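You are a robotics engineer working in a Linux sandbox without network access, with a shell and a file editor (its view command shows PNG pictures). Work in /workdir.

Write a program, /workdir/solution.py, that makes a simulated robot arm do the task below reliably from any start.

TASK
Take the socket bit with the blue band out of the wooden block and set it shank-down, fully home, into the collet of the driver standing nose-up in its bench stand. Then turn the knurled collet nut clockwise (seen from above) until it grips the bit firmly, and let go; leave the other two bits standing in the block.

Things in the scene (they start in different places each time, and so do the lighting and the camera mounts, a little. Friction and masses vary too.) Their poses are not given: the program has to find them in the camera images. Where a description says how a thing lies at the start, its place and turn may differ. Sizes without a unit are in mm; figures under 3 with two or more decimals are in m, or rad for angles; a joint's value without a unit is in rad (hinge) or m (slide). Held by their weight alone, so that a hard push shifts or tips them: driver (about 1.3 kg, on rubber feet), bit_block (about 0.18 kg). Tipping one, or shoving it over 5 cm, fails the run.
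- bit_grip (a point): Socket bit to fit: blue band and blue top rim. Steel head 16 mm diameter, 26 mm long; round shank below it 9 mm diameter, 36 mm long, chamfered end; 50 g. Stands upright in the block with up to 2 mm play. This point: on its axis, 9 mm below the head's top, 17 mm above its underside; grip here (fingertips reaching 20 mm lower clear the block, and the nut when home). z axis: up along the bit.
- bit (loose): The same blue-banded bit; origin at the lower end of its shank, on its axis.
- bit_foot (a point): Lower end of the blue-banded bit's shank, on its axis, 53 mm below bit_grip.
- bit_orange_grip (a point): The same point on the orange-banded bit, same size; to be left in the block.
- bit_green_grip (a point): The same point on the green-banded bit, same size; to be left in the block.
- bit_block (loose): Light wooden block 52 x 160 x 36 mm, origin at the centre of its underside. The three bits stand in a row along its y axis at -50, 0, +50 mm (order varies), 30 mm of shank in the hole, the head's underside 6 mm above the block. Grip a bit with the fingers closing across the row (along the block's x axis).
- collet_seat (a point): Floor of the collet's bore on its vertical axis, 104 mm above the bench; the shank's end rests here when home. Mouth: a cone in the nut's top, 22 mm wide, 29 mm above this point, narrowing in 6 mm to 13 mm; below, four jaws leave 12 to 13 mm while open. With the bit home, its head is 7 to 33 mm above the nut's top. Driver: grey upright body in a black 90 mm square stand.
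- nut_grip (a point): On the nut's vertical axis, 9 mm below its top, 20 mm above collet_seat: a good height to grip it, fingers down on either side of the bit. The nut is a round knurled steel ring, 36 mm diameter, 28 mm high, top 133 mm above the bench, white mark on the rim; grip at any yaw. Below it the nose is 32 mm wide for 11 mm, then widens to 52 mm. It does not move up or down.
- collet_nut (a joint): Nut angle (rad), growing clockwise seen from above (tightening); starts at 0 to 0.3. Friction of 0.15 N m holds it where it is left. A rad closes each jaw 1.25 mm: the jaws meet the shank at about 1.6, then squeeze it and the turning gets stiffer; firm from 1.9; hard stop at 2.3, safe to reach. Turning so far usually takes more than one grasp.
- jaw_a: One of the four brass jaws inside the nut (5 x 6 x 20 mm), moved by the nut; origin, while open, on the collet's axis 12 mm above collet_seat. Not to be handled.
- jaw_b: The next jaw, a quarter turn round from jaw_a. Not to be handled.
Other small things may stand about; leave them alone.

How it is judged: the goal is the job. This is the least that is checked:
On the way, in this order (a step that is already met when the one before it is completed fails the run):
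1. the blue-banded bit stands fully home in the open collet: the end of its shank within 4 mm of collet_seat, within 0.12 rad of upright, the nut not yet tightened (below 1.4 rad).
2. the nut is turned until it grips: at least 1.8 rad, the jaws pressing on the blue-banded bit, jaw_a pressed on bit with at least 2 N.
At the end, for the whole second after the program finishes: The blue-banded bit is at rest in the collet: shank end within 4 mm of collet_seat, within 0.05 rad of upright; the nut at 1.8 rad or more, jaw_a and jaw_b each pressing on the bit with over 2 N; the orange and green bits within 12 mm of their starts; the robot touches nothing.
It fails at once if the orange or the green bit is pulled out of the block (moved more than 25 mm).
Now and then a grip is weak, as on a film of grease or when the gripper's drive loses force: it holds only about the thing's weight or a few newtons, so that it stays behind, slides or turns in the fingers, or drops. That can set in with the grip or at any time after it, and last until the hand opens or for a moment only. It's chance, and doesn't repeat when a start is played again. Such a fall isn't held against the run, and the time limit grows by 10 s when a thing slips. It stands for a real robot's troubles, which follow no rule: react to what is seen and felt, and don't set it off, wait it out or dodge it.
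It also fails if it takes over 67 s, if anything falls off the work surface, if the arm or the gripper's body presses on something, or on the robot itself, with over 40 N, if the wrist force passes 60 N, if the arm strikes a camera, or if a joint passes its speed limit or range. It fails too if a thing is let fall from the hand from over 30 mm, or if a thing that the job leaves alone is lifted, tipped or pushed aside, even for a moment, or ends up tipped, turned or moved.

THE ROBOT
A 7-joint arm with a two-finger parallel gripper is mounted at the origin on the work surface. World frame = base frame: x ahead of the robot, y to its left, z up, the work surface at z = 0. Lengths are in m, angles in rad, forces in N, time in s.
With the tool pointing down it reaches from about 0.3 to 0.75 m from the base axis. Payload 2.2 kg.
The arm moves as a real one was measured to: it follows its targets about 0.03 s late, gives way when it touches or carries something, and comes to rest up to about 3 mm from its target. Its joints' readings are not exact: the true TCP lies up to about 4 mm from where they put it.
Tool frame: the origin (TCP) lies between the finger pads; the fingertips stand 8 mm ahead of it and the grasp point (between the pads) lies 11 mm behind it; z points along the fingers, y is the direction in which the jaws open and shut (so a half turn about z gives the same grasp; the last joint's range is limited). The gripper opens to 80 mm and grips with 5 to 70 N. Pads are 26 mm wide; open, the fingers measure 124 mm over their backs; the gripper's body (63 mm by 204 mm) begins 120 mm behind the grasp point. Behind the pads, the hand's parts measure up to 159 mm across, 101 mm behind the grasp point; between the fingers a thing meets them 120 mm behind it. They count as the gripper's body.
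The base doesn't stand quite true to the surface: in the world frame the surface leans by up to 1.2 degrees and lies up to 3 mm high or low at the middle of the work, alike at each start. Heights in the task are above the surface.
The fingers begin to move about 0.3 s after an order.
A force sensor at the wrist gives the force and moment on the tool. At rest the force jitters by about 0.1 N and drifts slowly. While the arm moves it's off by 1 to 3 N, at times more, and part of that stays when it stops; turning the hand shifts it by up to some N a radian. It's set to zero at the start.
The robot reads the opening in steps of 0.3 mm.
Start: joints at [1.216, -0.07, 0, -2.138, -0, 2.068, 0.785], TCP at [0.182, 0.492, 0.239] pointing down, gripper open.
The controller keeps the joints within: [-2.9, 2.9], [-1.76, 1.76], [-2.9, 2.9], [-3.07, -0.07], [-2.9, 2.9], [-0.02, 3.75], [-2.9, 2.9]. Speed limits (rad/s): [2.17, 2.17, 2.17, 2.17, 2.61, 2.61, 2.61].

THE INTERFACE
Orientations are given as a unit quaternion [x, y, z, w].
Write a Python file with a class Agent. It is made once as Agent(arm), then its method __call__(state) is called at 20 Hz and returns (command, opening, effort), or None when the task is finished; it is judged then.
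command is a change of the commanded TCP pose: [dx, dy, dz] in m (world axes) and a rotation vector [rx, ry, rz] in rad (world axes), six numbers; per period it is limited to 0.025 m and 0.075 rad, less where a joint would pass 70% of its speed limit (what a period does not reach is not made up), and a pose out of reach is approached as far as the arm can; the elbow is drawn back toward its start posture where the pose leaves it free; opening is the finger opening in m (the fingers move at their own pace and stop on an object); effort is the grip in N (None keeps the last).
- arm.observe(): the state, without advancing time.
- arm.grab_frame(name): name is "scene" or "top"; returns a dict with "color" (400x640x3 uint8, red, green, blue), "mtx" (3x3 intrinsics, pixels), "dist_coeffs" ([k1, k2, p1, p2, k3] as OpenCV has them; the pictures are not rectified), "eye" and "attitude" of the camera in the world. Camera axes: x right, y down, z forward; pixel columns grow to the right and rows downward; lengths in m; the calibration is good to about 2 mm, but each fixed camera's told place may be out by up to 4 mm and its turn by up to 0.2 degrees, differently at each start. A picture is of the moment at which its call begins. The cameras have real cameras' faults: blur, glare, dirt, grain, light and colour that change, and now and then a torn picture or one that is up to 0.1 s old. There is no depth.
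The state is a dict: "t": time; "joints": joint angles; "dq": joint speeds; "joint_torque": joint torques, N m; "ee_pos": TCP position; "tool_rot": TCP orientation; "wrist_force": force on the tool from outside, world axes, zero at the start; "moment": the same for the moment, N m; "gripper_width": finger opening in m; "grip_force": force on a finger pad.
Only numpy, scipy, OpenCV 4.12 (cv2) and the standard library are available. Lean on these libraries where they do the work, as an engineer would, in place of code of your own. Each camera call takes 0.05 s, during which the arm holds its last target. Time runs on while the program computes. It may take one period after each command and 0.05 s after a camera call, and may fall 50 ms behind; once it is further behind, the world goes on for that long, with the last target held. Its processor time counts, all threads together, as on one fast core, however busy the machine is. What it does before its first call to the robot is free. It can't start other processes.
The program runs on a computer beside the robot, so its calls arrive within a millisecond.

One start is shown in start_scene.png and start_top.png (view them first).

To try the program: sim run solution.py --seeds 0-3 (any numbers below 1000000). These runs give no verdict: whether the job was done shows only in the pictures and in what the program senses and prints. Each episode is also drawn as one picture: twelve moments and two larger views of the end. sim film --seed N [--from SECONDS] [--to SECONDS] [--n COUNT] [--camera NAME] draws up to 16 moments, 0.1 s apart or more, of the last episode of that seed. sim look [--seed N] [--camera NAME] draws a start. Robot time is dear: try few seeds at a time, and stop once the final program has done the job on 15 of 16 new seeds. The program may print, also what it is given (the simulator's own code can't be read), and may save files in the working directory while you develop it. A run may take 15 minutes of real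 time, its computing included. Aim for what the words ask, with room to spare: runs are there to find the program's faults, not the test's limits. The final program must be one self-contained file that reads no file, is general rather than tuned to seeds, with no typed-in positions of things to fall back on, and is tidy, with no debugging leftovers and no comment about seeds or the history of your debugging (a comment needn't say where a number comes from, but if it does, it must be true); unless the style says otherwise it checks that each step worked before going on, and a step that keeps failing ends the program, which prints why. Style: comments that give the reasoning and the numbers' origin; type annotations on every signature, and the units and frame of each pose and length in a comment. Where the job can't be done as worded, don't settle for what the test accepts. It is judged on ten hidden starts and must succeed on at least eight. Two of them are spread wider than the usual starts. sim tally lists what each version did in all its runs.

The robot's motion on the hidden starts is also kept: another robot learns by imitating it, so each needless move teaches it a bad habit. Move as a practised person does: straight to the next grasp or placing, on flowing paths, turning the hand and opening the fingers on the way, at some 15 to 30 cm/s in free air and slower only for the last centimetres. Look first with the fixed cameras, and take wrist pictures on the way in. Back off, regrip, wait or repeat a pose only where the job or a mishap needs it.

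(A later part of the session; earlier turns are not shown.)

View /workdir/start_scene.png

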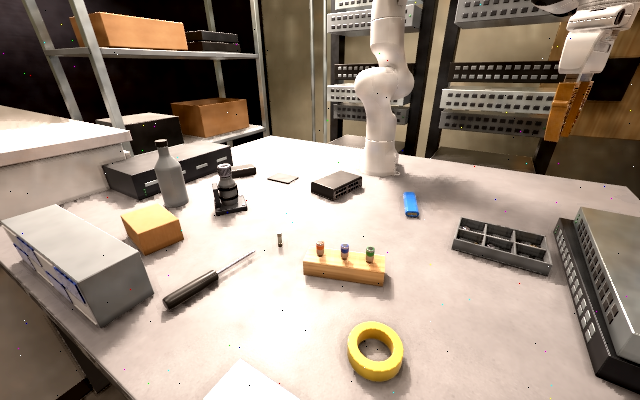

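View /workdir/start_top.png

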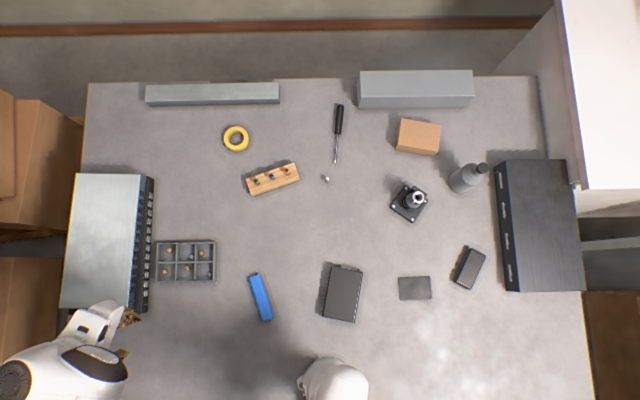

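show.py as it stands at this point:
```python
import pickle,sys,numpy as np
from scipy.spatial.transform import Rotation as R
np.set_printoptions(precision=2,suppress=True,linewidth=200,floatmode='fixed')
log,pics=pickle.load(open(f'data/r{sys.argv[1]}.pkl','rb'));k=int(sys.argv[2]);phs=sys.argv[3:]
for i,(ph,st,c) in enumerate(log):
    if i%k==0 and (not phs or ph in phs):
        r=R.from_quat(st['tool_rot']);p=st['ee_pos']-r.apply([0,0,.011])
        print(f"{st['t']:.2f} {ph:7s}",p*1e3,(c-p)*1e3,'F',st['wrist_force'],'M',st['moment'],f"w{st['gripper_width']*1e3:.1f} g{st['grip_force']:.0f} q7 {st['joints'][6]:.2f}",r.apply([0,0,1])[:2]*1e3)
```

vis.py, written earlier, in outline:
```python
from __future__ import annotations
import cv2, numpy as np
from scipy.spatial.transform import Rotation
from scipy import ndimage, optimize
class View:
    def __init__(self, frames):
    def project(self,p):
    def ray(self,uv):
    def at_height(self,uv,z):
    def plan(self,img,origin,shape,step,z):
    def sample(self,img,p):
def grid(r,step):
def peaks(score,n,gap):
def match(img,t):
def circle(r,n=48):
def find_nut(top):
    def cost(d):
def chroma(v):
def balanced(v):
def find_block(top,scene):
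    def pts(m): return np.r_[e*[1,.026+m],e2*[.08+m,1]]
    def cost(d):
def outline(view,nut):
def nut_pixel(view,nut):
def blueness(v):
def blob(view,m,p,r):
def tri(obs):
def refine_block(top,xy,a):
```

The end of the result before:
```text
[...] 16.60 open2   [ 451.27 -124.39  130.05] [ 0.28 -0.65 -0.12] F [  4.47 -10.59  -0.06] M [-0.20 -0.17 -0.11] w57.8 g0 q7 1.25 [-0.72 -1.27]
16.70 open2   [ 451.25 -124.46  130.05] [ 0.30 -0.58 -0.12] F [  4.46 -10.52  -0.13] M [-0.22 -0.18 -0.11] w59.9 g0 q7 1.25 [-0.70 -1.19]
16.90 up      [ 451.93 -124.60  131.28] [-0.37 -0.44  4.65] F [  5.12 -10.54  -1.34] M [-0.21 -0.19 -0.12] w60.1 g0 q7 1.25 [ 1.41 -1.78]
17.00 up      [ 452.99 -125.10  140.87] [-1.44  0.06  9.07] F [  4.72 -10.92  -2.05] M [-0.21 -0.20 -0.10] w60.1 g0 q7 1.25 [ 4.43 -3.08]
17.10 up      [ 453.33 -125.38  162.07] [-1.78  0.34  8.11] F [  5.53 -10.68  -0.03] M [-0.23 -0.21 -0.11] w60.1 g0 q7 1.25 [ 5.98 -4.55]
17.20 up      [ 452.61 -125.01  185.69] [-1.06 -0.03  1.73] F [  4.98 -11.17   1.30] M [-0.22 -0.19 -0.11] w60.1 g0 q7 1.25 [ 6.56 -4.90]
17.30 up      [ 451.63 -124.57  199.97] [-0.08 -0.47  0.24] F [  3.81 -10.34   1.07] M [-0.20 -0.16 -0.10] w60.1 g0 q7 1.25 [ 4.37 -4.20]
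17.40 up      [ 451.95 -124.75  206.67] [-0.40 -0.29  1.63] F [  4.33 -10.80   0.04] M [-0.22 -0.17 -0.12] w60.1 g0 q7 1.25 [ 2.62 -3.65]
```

View /workdir/pics/film_26_0.png

```bash
cd /workdir; python3 show.py 1 2 close insert seated open close2 turn turned open2; cat > pv.py <<'E'
import sys
from vis import *
import pickle
rows=[]
for s in sys.argv[1:]:
    log,pics=pickle.load(open(f'data/r{s}.pkl','rb'));row=[]
    for ph,st,a,b in pics:
        v=View([a]);u=np.round(v.project(st['ee_pos'])).astype(int);h=30
        row.append(cv2.resize(np.clip(v.image[u[1]-h:u[1]+h,u[0]-h:u[0]+h,::-1],0,255).astype(np.uint8),(300,300),interpolation=cv2.INTER_CUBIC))
    rows.append(np.hstack(row))
cv2.imwrite('o0.png',np.vstack(rows))
E
python3 pv.py 0 1
```

View /workdir/o0.png

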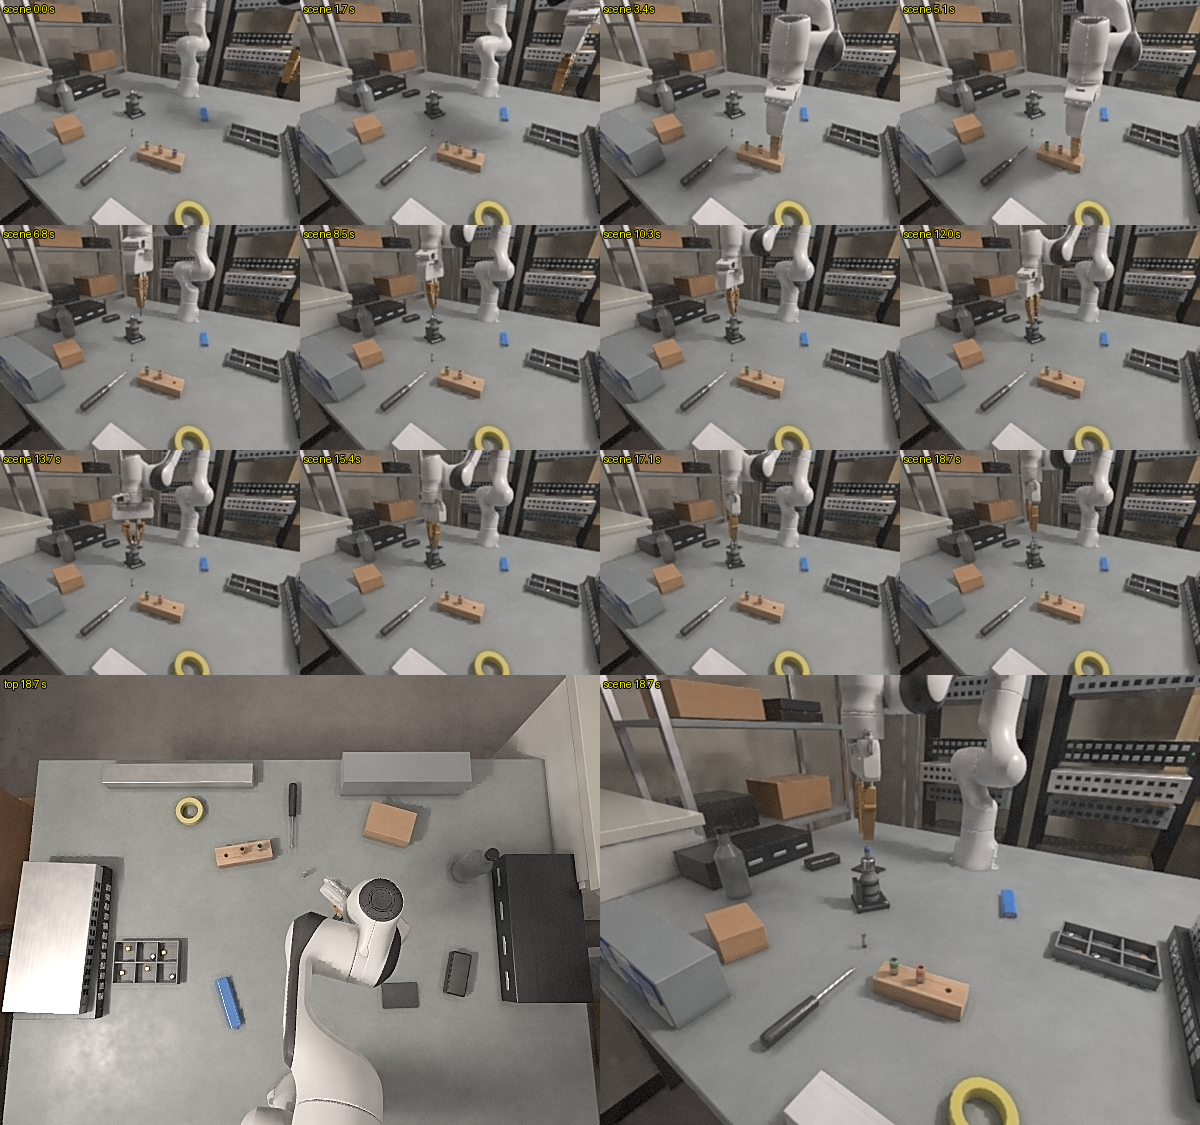

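```text
4.38 close   [570.96  34.49  59.46] [-0.78 -0.29  0.07] F [ 1.13  1.30 -0.07] M [-0.05 -0.03 -0.03] w44.9 g0 q7 -0.83 [-0.75  1.68]
4.47 close   [571.00  34.88  59.30] [-0.82 -0.69  0.23] F [ 1.03  1.48 -0.17] M [ 0.01 -0.03 -0.02] w44.9 g0 q7 -0.83 [-0.67  1.74]
4.58 close   [571.04  34.97  59.27] [-0.85 -0.77  0.26] F [ 1.30  1.45 -0.17] M [ 0.01 -0.04 -0.02] w44.9 g0 q7 -0.82 [-0.68  1.65]
4.67 close   [571.07  34.66  59.38] [-0.89 -0.46  0.15] F [ 1.04  1.13 -0.19] M [-0.00 -0.03 -0.01] w42.8 g0 q7 -0.82 [-0.71  1.73]
4.78 close   [571.08  34.67  59.42] [-0.90 -0.48  0.12] F [ 1.05  1.42 -0.01] M [-0.00 -0.04 -0.03] w34.1 g0 q7 -0.82 [-0.77  1.82]
4.88 close   [571.07  34.84  59.36] [-0.89 -0.65  0.17] F [1.13 1.48 0.01] M [ 0.00 -0.04  0.01] w24.3 g0 q7 -0.81 [-0.77  1.80]
4.97 close   [571.02  34.84  59.31] [-0.84 -0.64  0.22] F [0.26 1.29 0.03] M [ 0.02  0.22 -0.02] w14.4 g5 q7 -0.81 [-0.86  1.80]
5.08 close   [570.95  34.80  59.29] [-0.77 -0.60  0.24] F [ 1.05  1.44 -0.03] M [ 0.01 -0.03 -0.01] w12.9 g30 q7 -0.81 [-0.94  1.89]
5.17 close   [570.94  34.81  59.29] [-0.76 -0.62  0.24] F [ 1.02  1.38 -0.10] M [ 0.01 -0.00 -0.01] w12.9 g30 q7 -0.81 [-1.02  1.91]
5.28 close   [570.95  34.83  59.29] [-0.77 -0.63  0.24] F [1.16 1.43 0.05] M [-0.01  0.00 -0.02] w12.9 g30 q7 -0.80 [-1.08  1.90]
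7.78 insert  [ 604.74 -166.64  197.65] [-0.71 -0.68 -0.94] F [1.46 1.17 0.08] M [-0.01 -0.06 -0.02] w12.9 g30 q7 -1.10 [0.31 2.65]
7.88 insert  [ 603.93 -165.99  195.54] [ 0.10 -1.32 -1.24] F [ 1.23  1.63 -0.57] M [ 0.03 -0.03 -0.00] w12.9 g30 q7 -1.09 [-1.13  3.22]
7.97 insert  [ 603.92 -166.33  193.00] [ 0.11 -0.99 -1.09] F [ 1.48  1.28 -0.26] M [ 0.01 -0.03 -0.01] w12.9 g30 q7 -1.09 [-0.27  2.87]
8.07 insert  [ 603.96 -166.49  190.34] [ 0.07 -0.82 -0.83] F [ 0.91  1.57 -0.31] M [-0.01 -0.03 -0.02] w12.9 g30 q7 -1.09 [-0.54  2.99]
8.18 insert  [ 604.07 -166.35  187.99] [-0.04 -0.97 -0.89] F [ 1.34  1.47 -0.31] M [ 0.01 -0.05 -0.01] w12.9 g30 q7 -1.09 [-0.51  2.96]
8.28 insert  [ 604.03 -166.27  185.73] [-0.00 -1.05 -1.02] F [ 0.84  1.48 -0.43] M [ 0.01 -0.03 -0.02] w12.9 g30 q7 -1.09 [-0.49  2.93]
8.38 insert  [ 603.97 -166.35  183.33] [ 0.06 -0.97 -1.02] F [ 1.06  1.24 -0.03] M [ 0.00 -0.04 -0.02] w12.9 g30 q7 -1.09 [-0.52  2.95]
8.47 insert  [ 603.99 -166.39  180.86] [ 0.04 -0.93 -0.95] F [ 1.24  1.44 -0.85] M [ 0.02 -0.03 -0.02] w12.9 g30 q7 -1.09 [-0.51  2.95]
8.57 insert  [ 604.01 -166.34  178.46] [ 0.01 -0.97 -0.95] F [ 1.26  1.39 -0.65] M [ 0.01 -0.04 -0.01] w12.9 g30 q7 -1.09 [-0.51  2.93]
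8.68 insert  [ 604.01 -166.32  176.10] [ 0.02 -0.99 -0.99] F [ 1.01  1.31 -0.72] M [ 0.02 -0.04  0.00] w12.9 g30 q7 -1.09 [-0.51  2.92]
8.78 insert  [ 603.99 -166.35  173.70] [ 0.04 -0.96 -1.00] F [ 1.24  1.45 -0.70] M [-0.01 -0.03 -0.03] w12.9 g30 q7 -1.09 [-0.52  2.92]
8.88 insert  [ 603.99 -166.36  171.29] [ 0.04 -0.95 -0.98] F [ 1.01  1.29 -0.34] M [ 0.02 -0.03  0.00] w12.9 g30 q7 -1.09 [-0.52  2.92]
8.97 insert  [ 604.00 -166.35  168.89] [ 0.03 -0.97 -0.98] F [ 0.86  1.32 -0.77] M [-0.01 -0.04 -0.02] w12.9 g30 q7 -1.09 [-0.51  2.91]
9.07 insert  [ 603.99 -166.34  166.50] [ 0.03 -0.97 -0.99] F [ 1.15  1.19 -0.69] M [ 0.02 -0.03 -0.01] w12.9 g30 q7 -1.09 [-0.52  2.90]
9.18 insert  [ 603.99 -166.35  164.10] [ 0.04 -0.96 -0.99] F [ 1.40  1.27 -0.42] M [ 0.01 -0.03 -0.01] w12.9 g30 q7 -1.08 [-0.53  2.89]
9.28 insert  [ 603.98 -166.35  161.70] [ 0.04 -0.96 -0.99] F [ 1.10  1.62 -0.60] M [-0.01 -0.04 -0.01] w12.9 g30 q7 -1.08 [-0.54  2.89]
9.38 insert  [ 603.99 -166.35  159.30] [ 0.04 -0.96 -0.99] F [ 0.96  1.03 -0.54] M [ 0.02 -0.03 -0.02] w12.9 g30 q7 -1.08 [-0.54  2.88]
9.47 insert  [ 603.98 -166.35  156.91] [ 0.04 -0.96 -1.00] F [ 1.18  1.28 -0.64] M [ 0.00 -0.03 -0.01] w12.9 g30 q7 -1.08 [-0.54  2.87]
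9.57 insert  [ 604.54 -166.55  156.35] [-0.51 -0.76 -2.84] F [0.69 1.66 4.36] M [ 0.00  0.19 -0.01] w12.9 g30 q7 -1.08 [1.29 2.20]
9.68 insert  [ 604.51 -166.59  156.13] [-0.48 -0.73 -5.02] F [0.36 1.76 7.47] M [ 0.04  0.32 -0.02] w12.9 g30 q7 -1.08 [1.50 2.19]
9.78 seated  [ 604.62 -166.66  155.96] [-0.60 -0.65 -6.05] F [-0.55  1.96 10.26] M [ 0.08  0.56 -0.03] w12.9 g30 q7 -1.08 [2.17 1.95]
9.88 seated  [ 604.61 -166.64  155.92] [-0.58 -0.67 -6.01] F [-0.53  1.99 10.78] M [ 0.08  0.55 -0.03] w12.9 g30 q7 -1.08 [2.08 1.92]
9.97 seated  [ 604.63 -166.65  155.89] [-0.60 -0.66 -5.98] F [-0.64  2.01 11.03] M [ 0.06  0.60 -0.01] w12.9 g30 q7 -1.08 [2.09 1.87]
10.18 open    [ 604.64 -166.63  155.87] [-0.62 -0.68 -5.96] F [-0.73  1.96 11.49] M [ 0.08  0.63 -0.03] w12.9 g30 q7 -1.08 [2.10 1.85]
10.28 open    [ 604.66 -166.66  155.86] [-0.63 -0.66 -5.95] F [-0.76  1.92 11.55] M [ 0.08  0.64 -0.03] w12.9 g30 q7 -1.08 [2.11 1.73]
10.38 open    [ 604.66 -166.68  155.85] [-0.64 -0.63 -5.94] F [-0.77  2.04 11.71] M [ 0.10  0.64 -0.03] w12.9 g30 q7 -1.08 [2.13 1.86]
10.47 open    [ 604.15 -166.44  153.73] [-0.13 -0.87 -3.82] F [1.63 1.30 0.81] M [-0.00 -0.04  0.01] w19.3 g0 q7 -1.08 [0.58 2.64]
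10.57 open    [ 604.55 -166.40  149.34] [-0.52 -0.91  0.56] F [2.72 2.09 3.89] M [ 0.21 -0.48 -0.01] w28.6 g3 q7 -1.08 [1.06 2.41]
10.68 open    [ 606.05 -166.30  150.59] [-2.02 -1.01 -0.68] F [1.21 1.38 0.32] M [ 0.04 -0.07 -0.00] w38.7 g0 q7 -1.07 [4.99 1.46]
10.78 open    [ 604.73 -166.70  149.92] [-0.70 -0.61 -0.01] F [ 1.07  1.30 -0.25] M [-0.00  0.00 -0.01] w48.8 g0 q7 -1.07 [1.52 1.99]
11.28 close2  [ 604.59 -166.82  118.85] [-0.56 -0.49  4.44] F [ 1.09  1.38 -1.83] M [-0.01 -0.01 -0.01] w56.0 g0 q7 -1.07 [-0.09  1.69]
11.38 close2  [ 605.69 -166.88  122.54] [-1.66 -0.43  0.75] F [1.87 1.51 0.77] M [ 0.01 -0.10 -0.01] w56.0 g0 q7 -1.07 [4.71 1.10]
11.47 close2  [ 604.98 -166.59  124.45] [-0.95 -0.72 -1.17] F [1.25 1.18 0.54] M [ 0.02 -0.02 -0.01] w56.0 g0 q7 -1.07 [3.31 1.83]
11.57 close2  [ 604.50 -166.56  123.80] [-0.47 -0.75 -0.51] F [ 1.30  1.27 -0.15] M [-0.00 -0.02 -0.01] w53.9 g0 q7 -1.07 [1.85 2.00]
11.68 close2  [ 604.45 -166.55  123.68] [-0.42 -0.77 -0.40] F [1.41 1.19 0.04] M [ 0.01 -0.02 -0.01] w45.1 g0 q7 -1.07 [1.67 2.06]
11.78 close2  [ 604.07 -166.55  123.54] [-0.04 -0.76 -0.25] F [-2.92  1.73  2.64] M [ 0.03  1.29 -0.04] w35.3 g4 q7 -1.07 [0.49 2.13]
11.88 close2  [ 603.57 -166.55  123.49] [ 0.46 -0.76 -0.21] F [0.18 1.32 0.64] M [0.05 0.32 0.02] w33.5 g40 q7 -1.07 [-1.24  2.25]
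11.97 close2  [ 603.57 -166.54  123.49] [ 0.46 -0.78 -0.20] F [0.08 1.16 0.72] M [0.02 0.34 0.01] w33.5 g40 q7 -1.07 [-1.19  2.48]
12.07 close2  [ 603.56 -166.54  123.47] [ 0.47 -0.78 -0.19] F [0.09 1.21 0.74] M [ 0.01  0.36 -0.01] w33.5 g40 q7 -1.07 [-1.22  2.46]
12.18 close2  [ 603.56 -166.53  123.46] [ 0.47 -0.79 -0.17] F [-0.02  1.15  1.05] M [-0.00  0.34 -0.01] w33.5 g40 q7 -1.07 [-1.26  2.43]
12.28 turn    [ 603.59 -166.60  123.48] [ 0.43 -0.71 -0.19] F [1.19 2.08 0.03] M [ 0.20 -0.01  0.23] w33.5 g40 q7 -1.05 [-1.04  2.56]
12.38 turn    [ 604.07 -166.63  123.51] [-0.04 -0.68 -0.22] F [ 1.87  1.26 -1.30] M [ 0.17 -0.23  0.18] w33.5 g40 q7 -0.97 [0.50 2.31]
12.47 turn    [ 604.49 -166.68  123.50] [-0.46 -0.63 -0.22] F [ 2.33  0.99 -1.18] M [ 0.07 -0.44  0.18] w33.5 g40 q7 -0.89 [1.85 2.02]
12.57 turn    [ 604.90 -166.79  123.50] [-0.87 -0.53 -0.21] F [ 3.22  0.65 -0.82] M [-0.00 -0.62  0.21] w33.5 g40 q7 -0.81 [3.09 1.33]
12.68 turn    [ 604.95 -167.04  123.52] [-0.92 -0.27 -0.23] F [ 2.40  0.36 -0.11] M [-0.03 -0.49  0.19] w33.5 g40 q7 -0.74 [3.39 0.85]
12.78 turn    [ 604.90 -167.31  123.53] [-0.87 -0.01 -0.25] F [ 1.95 -0.69 -0.75] M [-0.14 -0.51  0.18] w33.5 g40 q7 -0.66 [3.44 0.70]
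12.88 turn    [ 604.85 -167.55  123.55] [-0.83  0.24 -0.26] F [ 2.17 -0.98 -1.28] M [-0.22 -0.52  0.20] w33.5 g40 q7 -0.58 [3.42 0.28]
12.97 turn    [ 604.81 -167.78  123.56] [-0.78  0.47 -0.28] F [ 1.92 -1.40 -0.69] M [-0.27 -0.53  0.19] w33.5 g40 q7 -0.50 [ 3.39 -0.12]
13.07 turn    [ 604.77 -168.00  123.58] [-0.74  0.69 -0.29] F [ 1.15 -1.27 -1.10] M [-0.36 -0.52  0.21] w33.5 g40 q7 -0.43 [ 3.39 -0.44]
13.18 turn    [ 604.73 -168.22  123.59] [-0.70  0.91 -0.30] F [ 0.77 -1.56 -0.75] M [-0.43 -0.52  0.21] w33.5 g40 q7 -0.35 [ 3.39 -0.81]
13.28 turn    [ 604.69 -168.45  123.60] [-0.66  1.13 -0.32] F [ 0.99 -2.01 -1.13] M [-0.50 -0.52  0.21] w33.5 g40 q7 -0.27 [ 3.38 -1.19]
13.38 turn    [ 604.64 -168.67  123.62] [-0.62  1.36 -0.33] F [ 0.19 -2.31 -0.97] M [-0.60 -0.48  0.19] w33.5 g40 q7 -0.19 [ 3.36 -1.59]
13.47 turn    [ 604.60 -168.90  123.63] [-0.57  1.59 -0.34] F [-0.70 -3.23 -0.81] M [-0.64 -0.46  0.20] w33.5 g40 q7 -0.11 [ 3.33 -2.00]
13.57 turn    [ 604.57 -169.14  123.65] [-0.54  1.82 -0.36] F [-1.09 -3.45 -1.01] M [-0.69 -0.40  0.18] w33.5 g40 q7 -0.04 [ 3.38 -2.39]
13.68 turn    [ 604.52 -169.38  123.66] [-0.50  2.07 -0.38] F [-1.05 -3.64 -1.15] M [-0.78 -0.45  0.19] w33.5 g40 q7 0.04 [ 3.35 -2.84]
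13.78 turn    [ 604.47 -169.63  123.67] [-0.45  2.31 -0.39] F [-1.22 -3.88 -1.16] M [-0.87 -0.44  0.20] w33.5 g40 q7 0.12 [ 3.32 -3.28]
13.88 turn    [ 604.43 -169.88  123.69] [-0.40  2.57 -0.40] F [-1.89 -3.94 -0.95] M [-0.95 -0.34  0.21] w33.5 g40 q7 0.20 [ 3.29 -3.71]
13.97 turn    [ 604.38 -170.13  123.71] [-0.35  2.81 -0.42] F [-2.81 -3.72 -0.52] M [-1.02 -0.28  0.18] w33.5 g40 q7 0.28 [ 3.26 -4.18]
14.07 turn    [ 604.32 -170.39  123.72] [-0.29  3.08 -0.43] F [-3.36 -3.86 -0.77] M [-1.07 -0.19  0.18] w33.5 g40 q7 0.36 [ 3.20 -4.67]
14.18 turn    [ 604.25 -170.64  123.73] [-0.22  3.33 -0.45] F [-3.62 -3.79  0.11] M [-1.14 -0.09  0.16] w33.5 g40 q7 0.43 [ 3.14 -5.12]
14.28 turn    [ 604.15 -170.91  123.74] [-0.12  3.60 -0.45] F [-4.76 -4.13 -0.18] M [-1.25 -0.05  0.16] w33.5 g40 q7 0.51 [ 3.02 -5.68]
14.38 turn    [ 604.04 -171.07  123.75] [-0.01  3.76 -0.47] F [-5.69 -3.82  0.01] M [-1.22  0.11  0.18] w33.5 g40 q7 0.59 [ 2.95 -5.99]
14.47 turn    [ 603.89 -171.23  123.76] [ 0.14  3.91 -0.47] F [-6.24 -3.07 -0.36] M [-1.33  0.20  0.17] w33.5 g40 q7 0.67 [ 2.78 -6.43]
14.57 turn    [ 603.72 -171.26  123.78] [ 0.31  3.95 -0.49] F [-6.55 -2.77 -0.06] M [-1.28  0.26  0.19] w33.5 g40 q7 0.75 [ 2.44 -6.51]
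14.68 turn    [ 603.52 -171.19  123.79] [ 0.51  3.88 -0.51] F [-6.31 -2.98 -0.03] M [-1.31  0.34  0.19] w33.5 g40 q7 0.83 [ 1.88 -6.58]
14.78 turn    [ 603.36 -171.15  123.82] [ 0.67  3.84 -0.53] F [-6.68 -2.80 -0.14] M [-1.30  0.39  0.19] w33.5 g40 q7 0.91 [ 1.43 -6.58]
14.88 turn    [ 603.18 -171.15  123.82] [ 0.85  3.84 -0.53] F [-7.42 -2.55  0.68] M [-1.31  0.52  0.19] w33.5 g40 q7 0.99 [ 0.89 -6.67]
14.97 turn    [ 603.00 -171.10  123.85] [ 1.02  3.78 -0.56] F [-7.76 -2.19  0.52] M [-1.27  0.56  0.19] w33.5 g40 q7 1.06 [ 0.39 -6.54]
15.07 turn    [ 602.82 -170.98  123.85] [ 1.21  3.67 -0.56] F [-8.02 -1.71  1.15] M [-1.24  0.63  0.20] w33.5 g40 q7 1.14 [-0.25 -6.48]
15.18 turn    [ 602.64 -170.87  123.88] [ 1.39  3.56 -0.60] F [-8.52 -1.27  0.25] M [-1.22  0.72  0.20] w33.5 g40 q7 1.22 [-0.80 -6.25]
15.28 turn    [ 602.63 -170.28  123.88] [ 1.40  2.96 -0.59] F [-8.76  0.89  0.30] M [-0.87  0.68  0.22] w33.5 g40 q7 1.30 [-1.00 -5.14]
15.38 turn    [ 602.91 -168.89  123.87] [ 1.12  1.57 -0.58] F [-7.57  1.08  0.55] M [-0.61  0.65  0.22] w33.5 g40 q7 1.38 [-0.93 -3.82]
15.47 turned  [ 603.06 -168.01  123.87] [ 0.97  0.70 -0.58] F [-8.62  0.64  1.37] M [-0.96  0.81  0.13] w33.5 g40 q7 1.44 [-1.15 -3.62]
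15.57 turned  [ 603.04 -168.06  123.85] [ 0.99  0.74 -0.57] F [-8.25  1.41  1.44] M [-0.68  0.67  0.12] w33.5 g40 q7 1.44 [-1.28 -3.92]
15.68 turned  [ 603.09 -168.09  123.81] [ 0.94  0.78 -0.52] F [-9.25  1.94  3.26] M [-0.52  0.95  0.04] w33.5 g40 q7 1.44 [-1.30 -3.46]
15.78 open2   [ 603.06 -168.10  123.80] [ 0.96  0.78 -0.51] F [-8.90  2.13  2.78] M [-0.51  0.87  0.05] w33.5 g40 q7 1.44 [-1.27 -2.60]
15.88 open2   [ 603.07 -168.08  123.80] [ 0.96  0.76 -0.51] F [-8.99  1.97  2.90] M [-0.53  0.87  0.04] w33.5 g40 q7 1.44 [-1.43 -2.71]
15.97 open2   [ 603.06 -168.07  123.80] [ 0.96  0.75 -0.51] F [-8.91  1.99  2.79] M [-0.51  0.84  0.04] w33.5 g40 q7 1.45 [-1.58 -2.78]
16.07 open2   [ 603.49 -167.22  123.65] [ 0.54 -0.09 -0.36] F [-7.80  3.06 -0.47] M [ 0.13 -0.01 -0.10] w39.7 g0 q7 1.45 [-0.55 -0.59]
16.18 open2   [ 604.02 -165.41  123.41] [ 0.01 -1.90 -0.12] F [-7.60  4.05  0.17] M [ 0.22 -0.04 -0.11] w49.3 g0 q7 1.45 [0.06 1.80]
16.27 open2   [ 604.02 -165.60  123.26] [ 0.01 -1.71  0.02] F [-7.49  3.90 -0.12] M [ 0.17 -0.02 -0.11] w58.0 g0 q7 1.45 [-0.02  1.29]
16.38 open2   [ 603.87 -166.19  123.10] [ 0.16 -1.12  0.19] F [-7.60  3.48  0.19] M [ 0.16 -0.01 -0.10] w59.9 g0 q7 1.46 [-0.05  1.37]
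```

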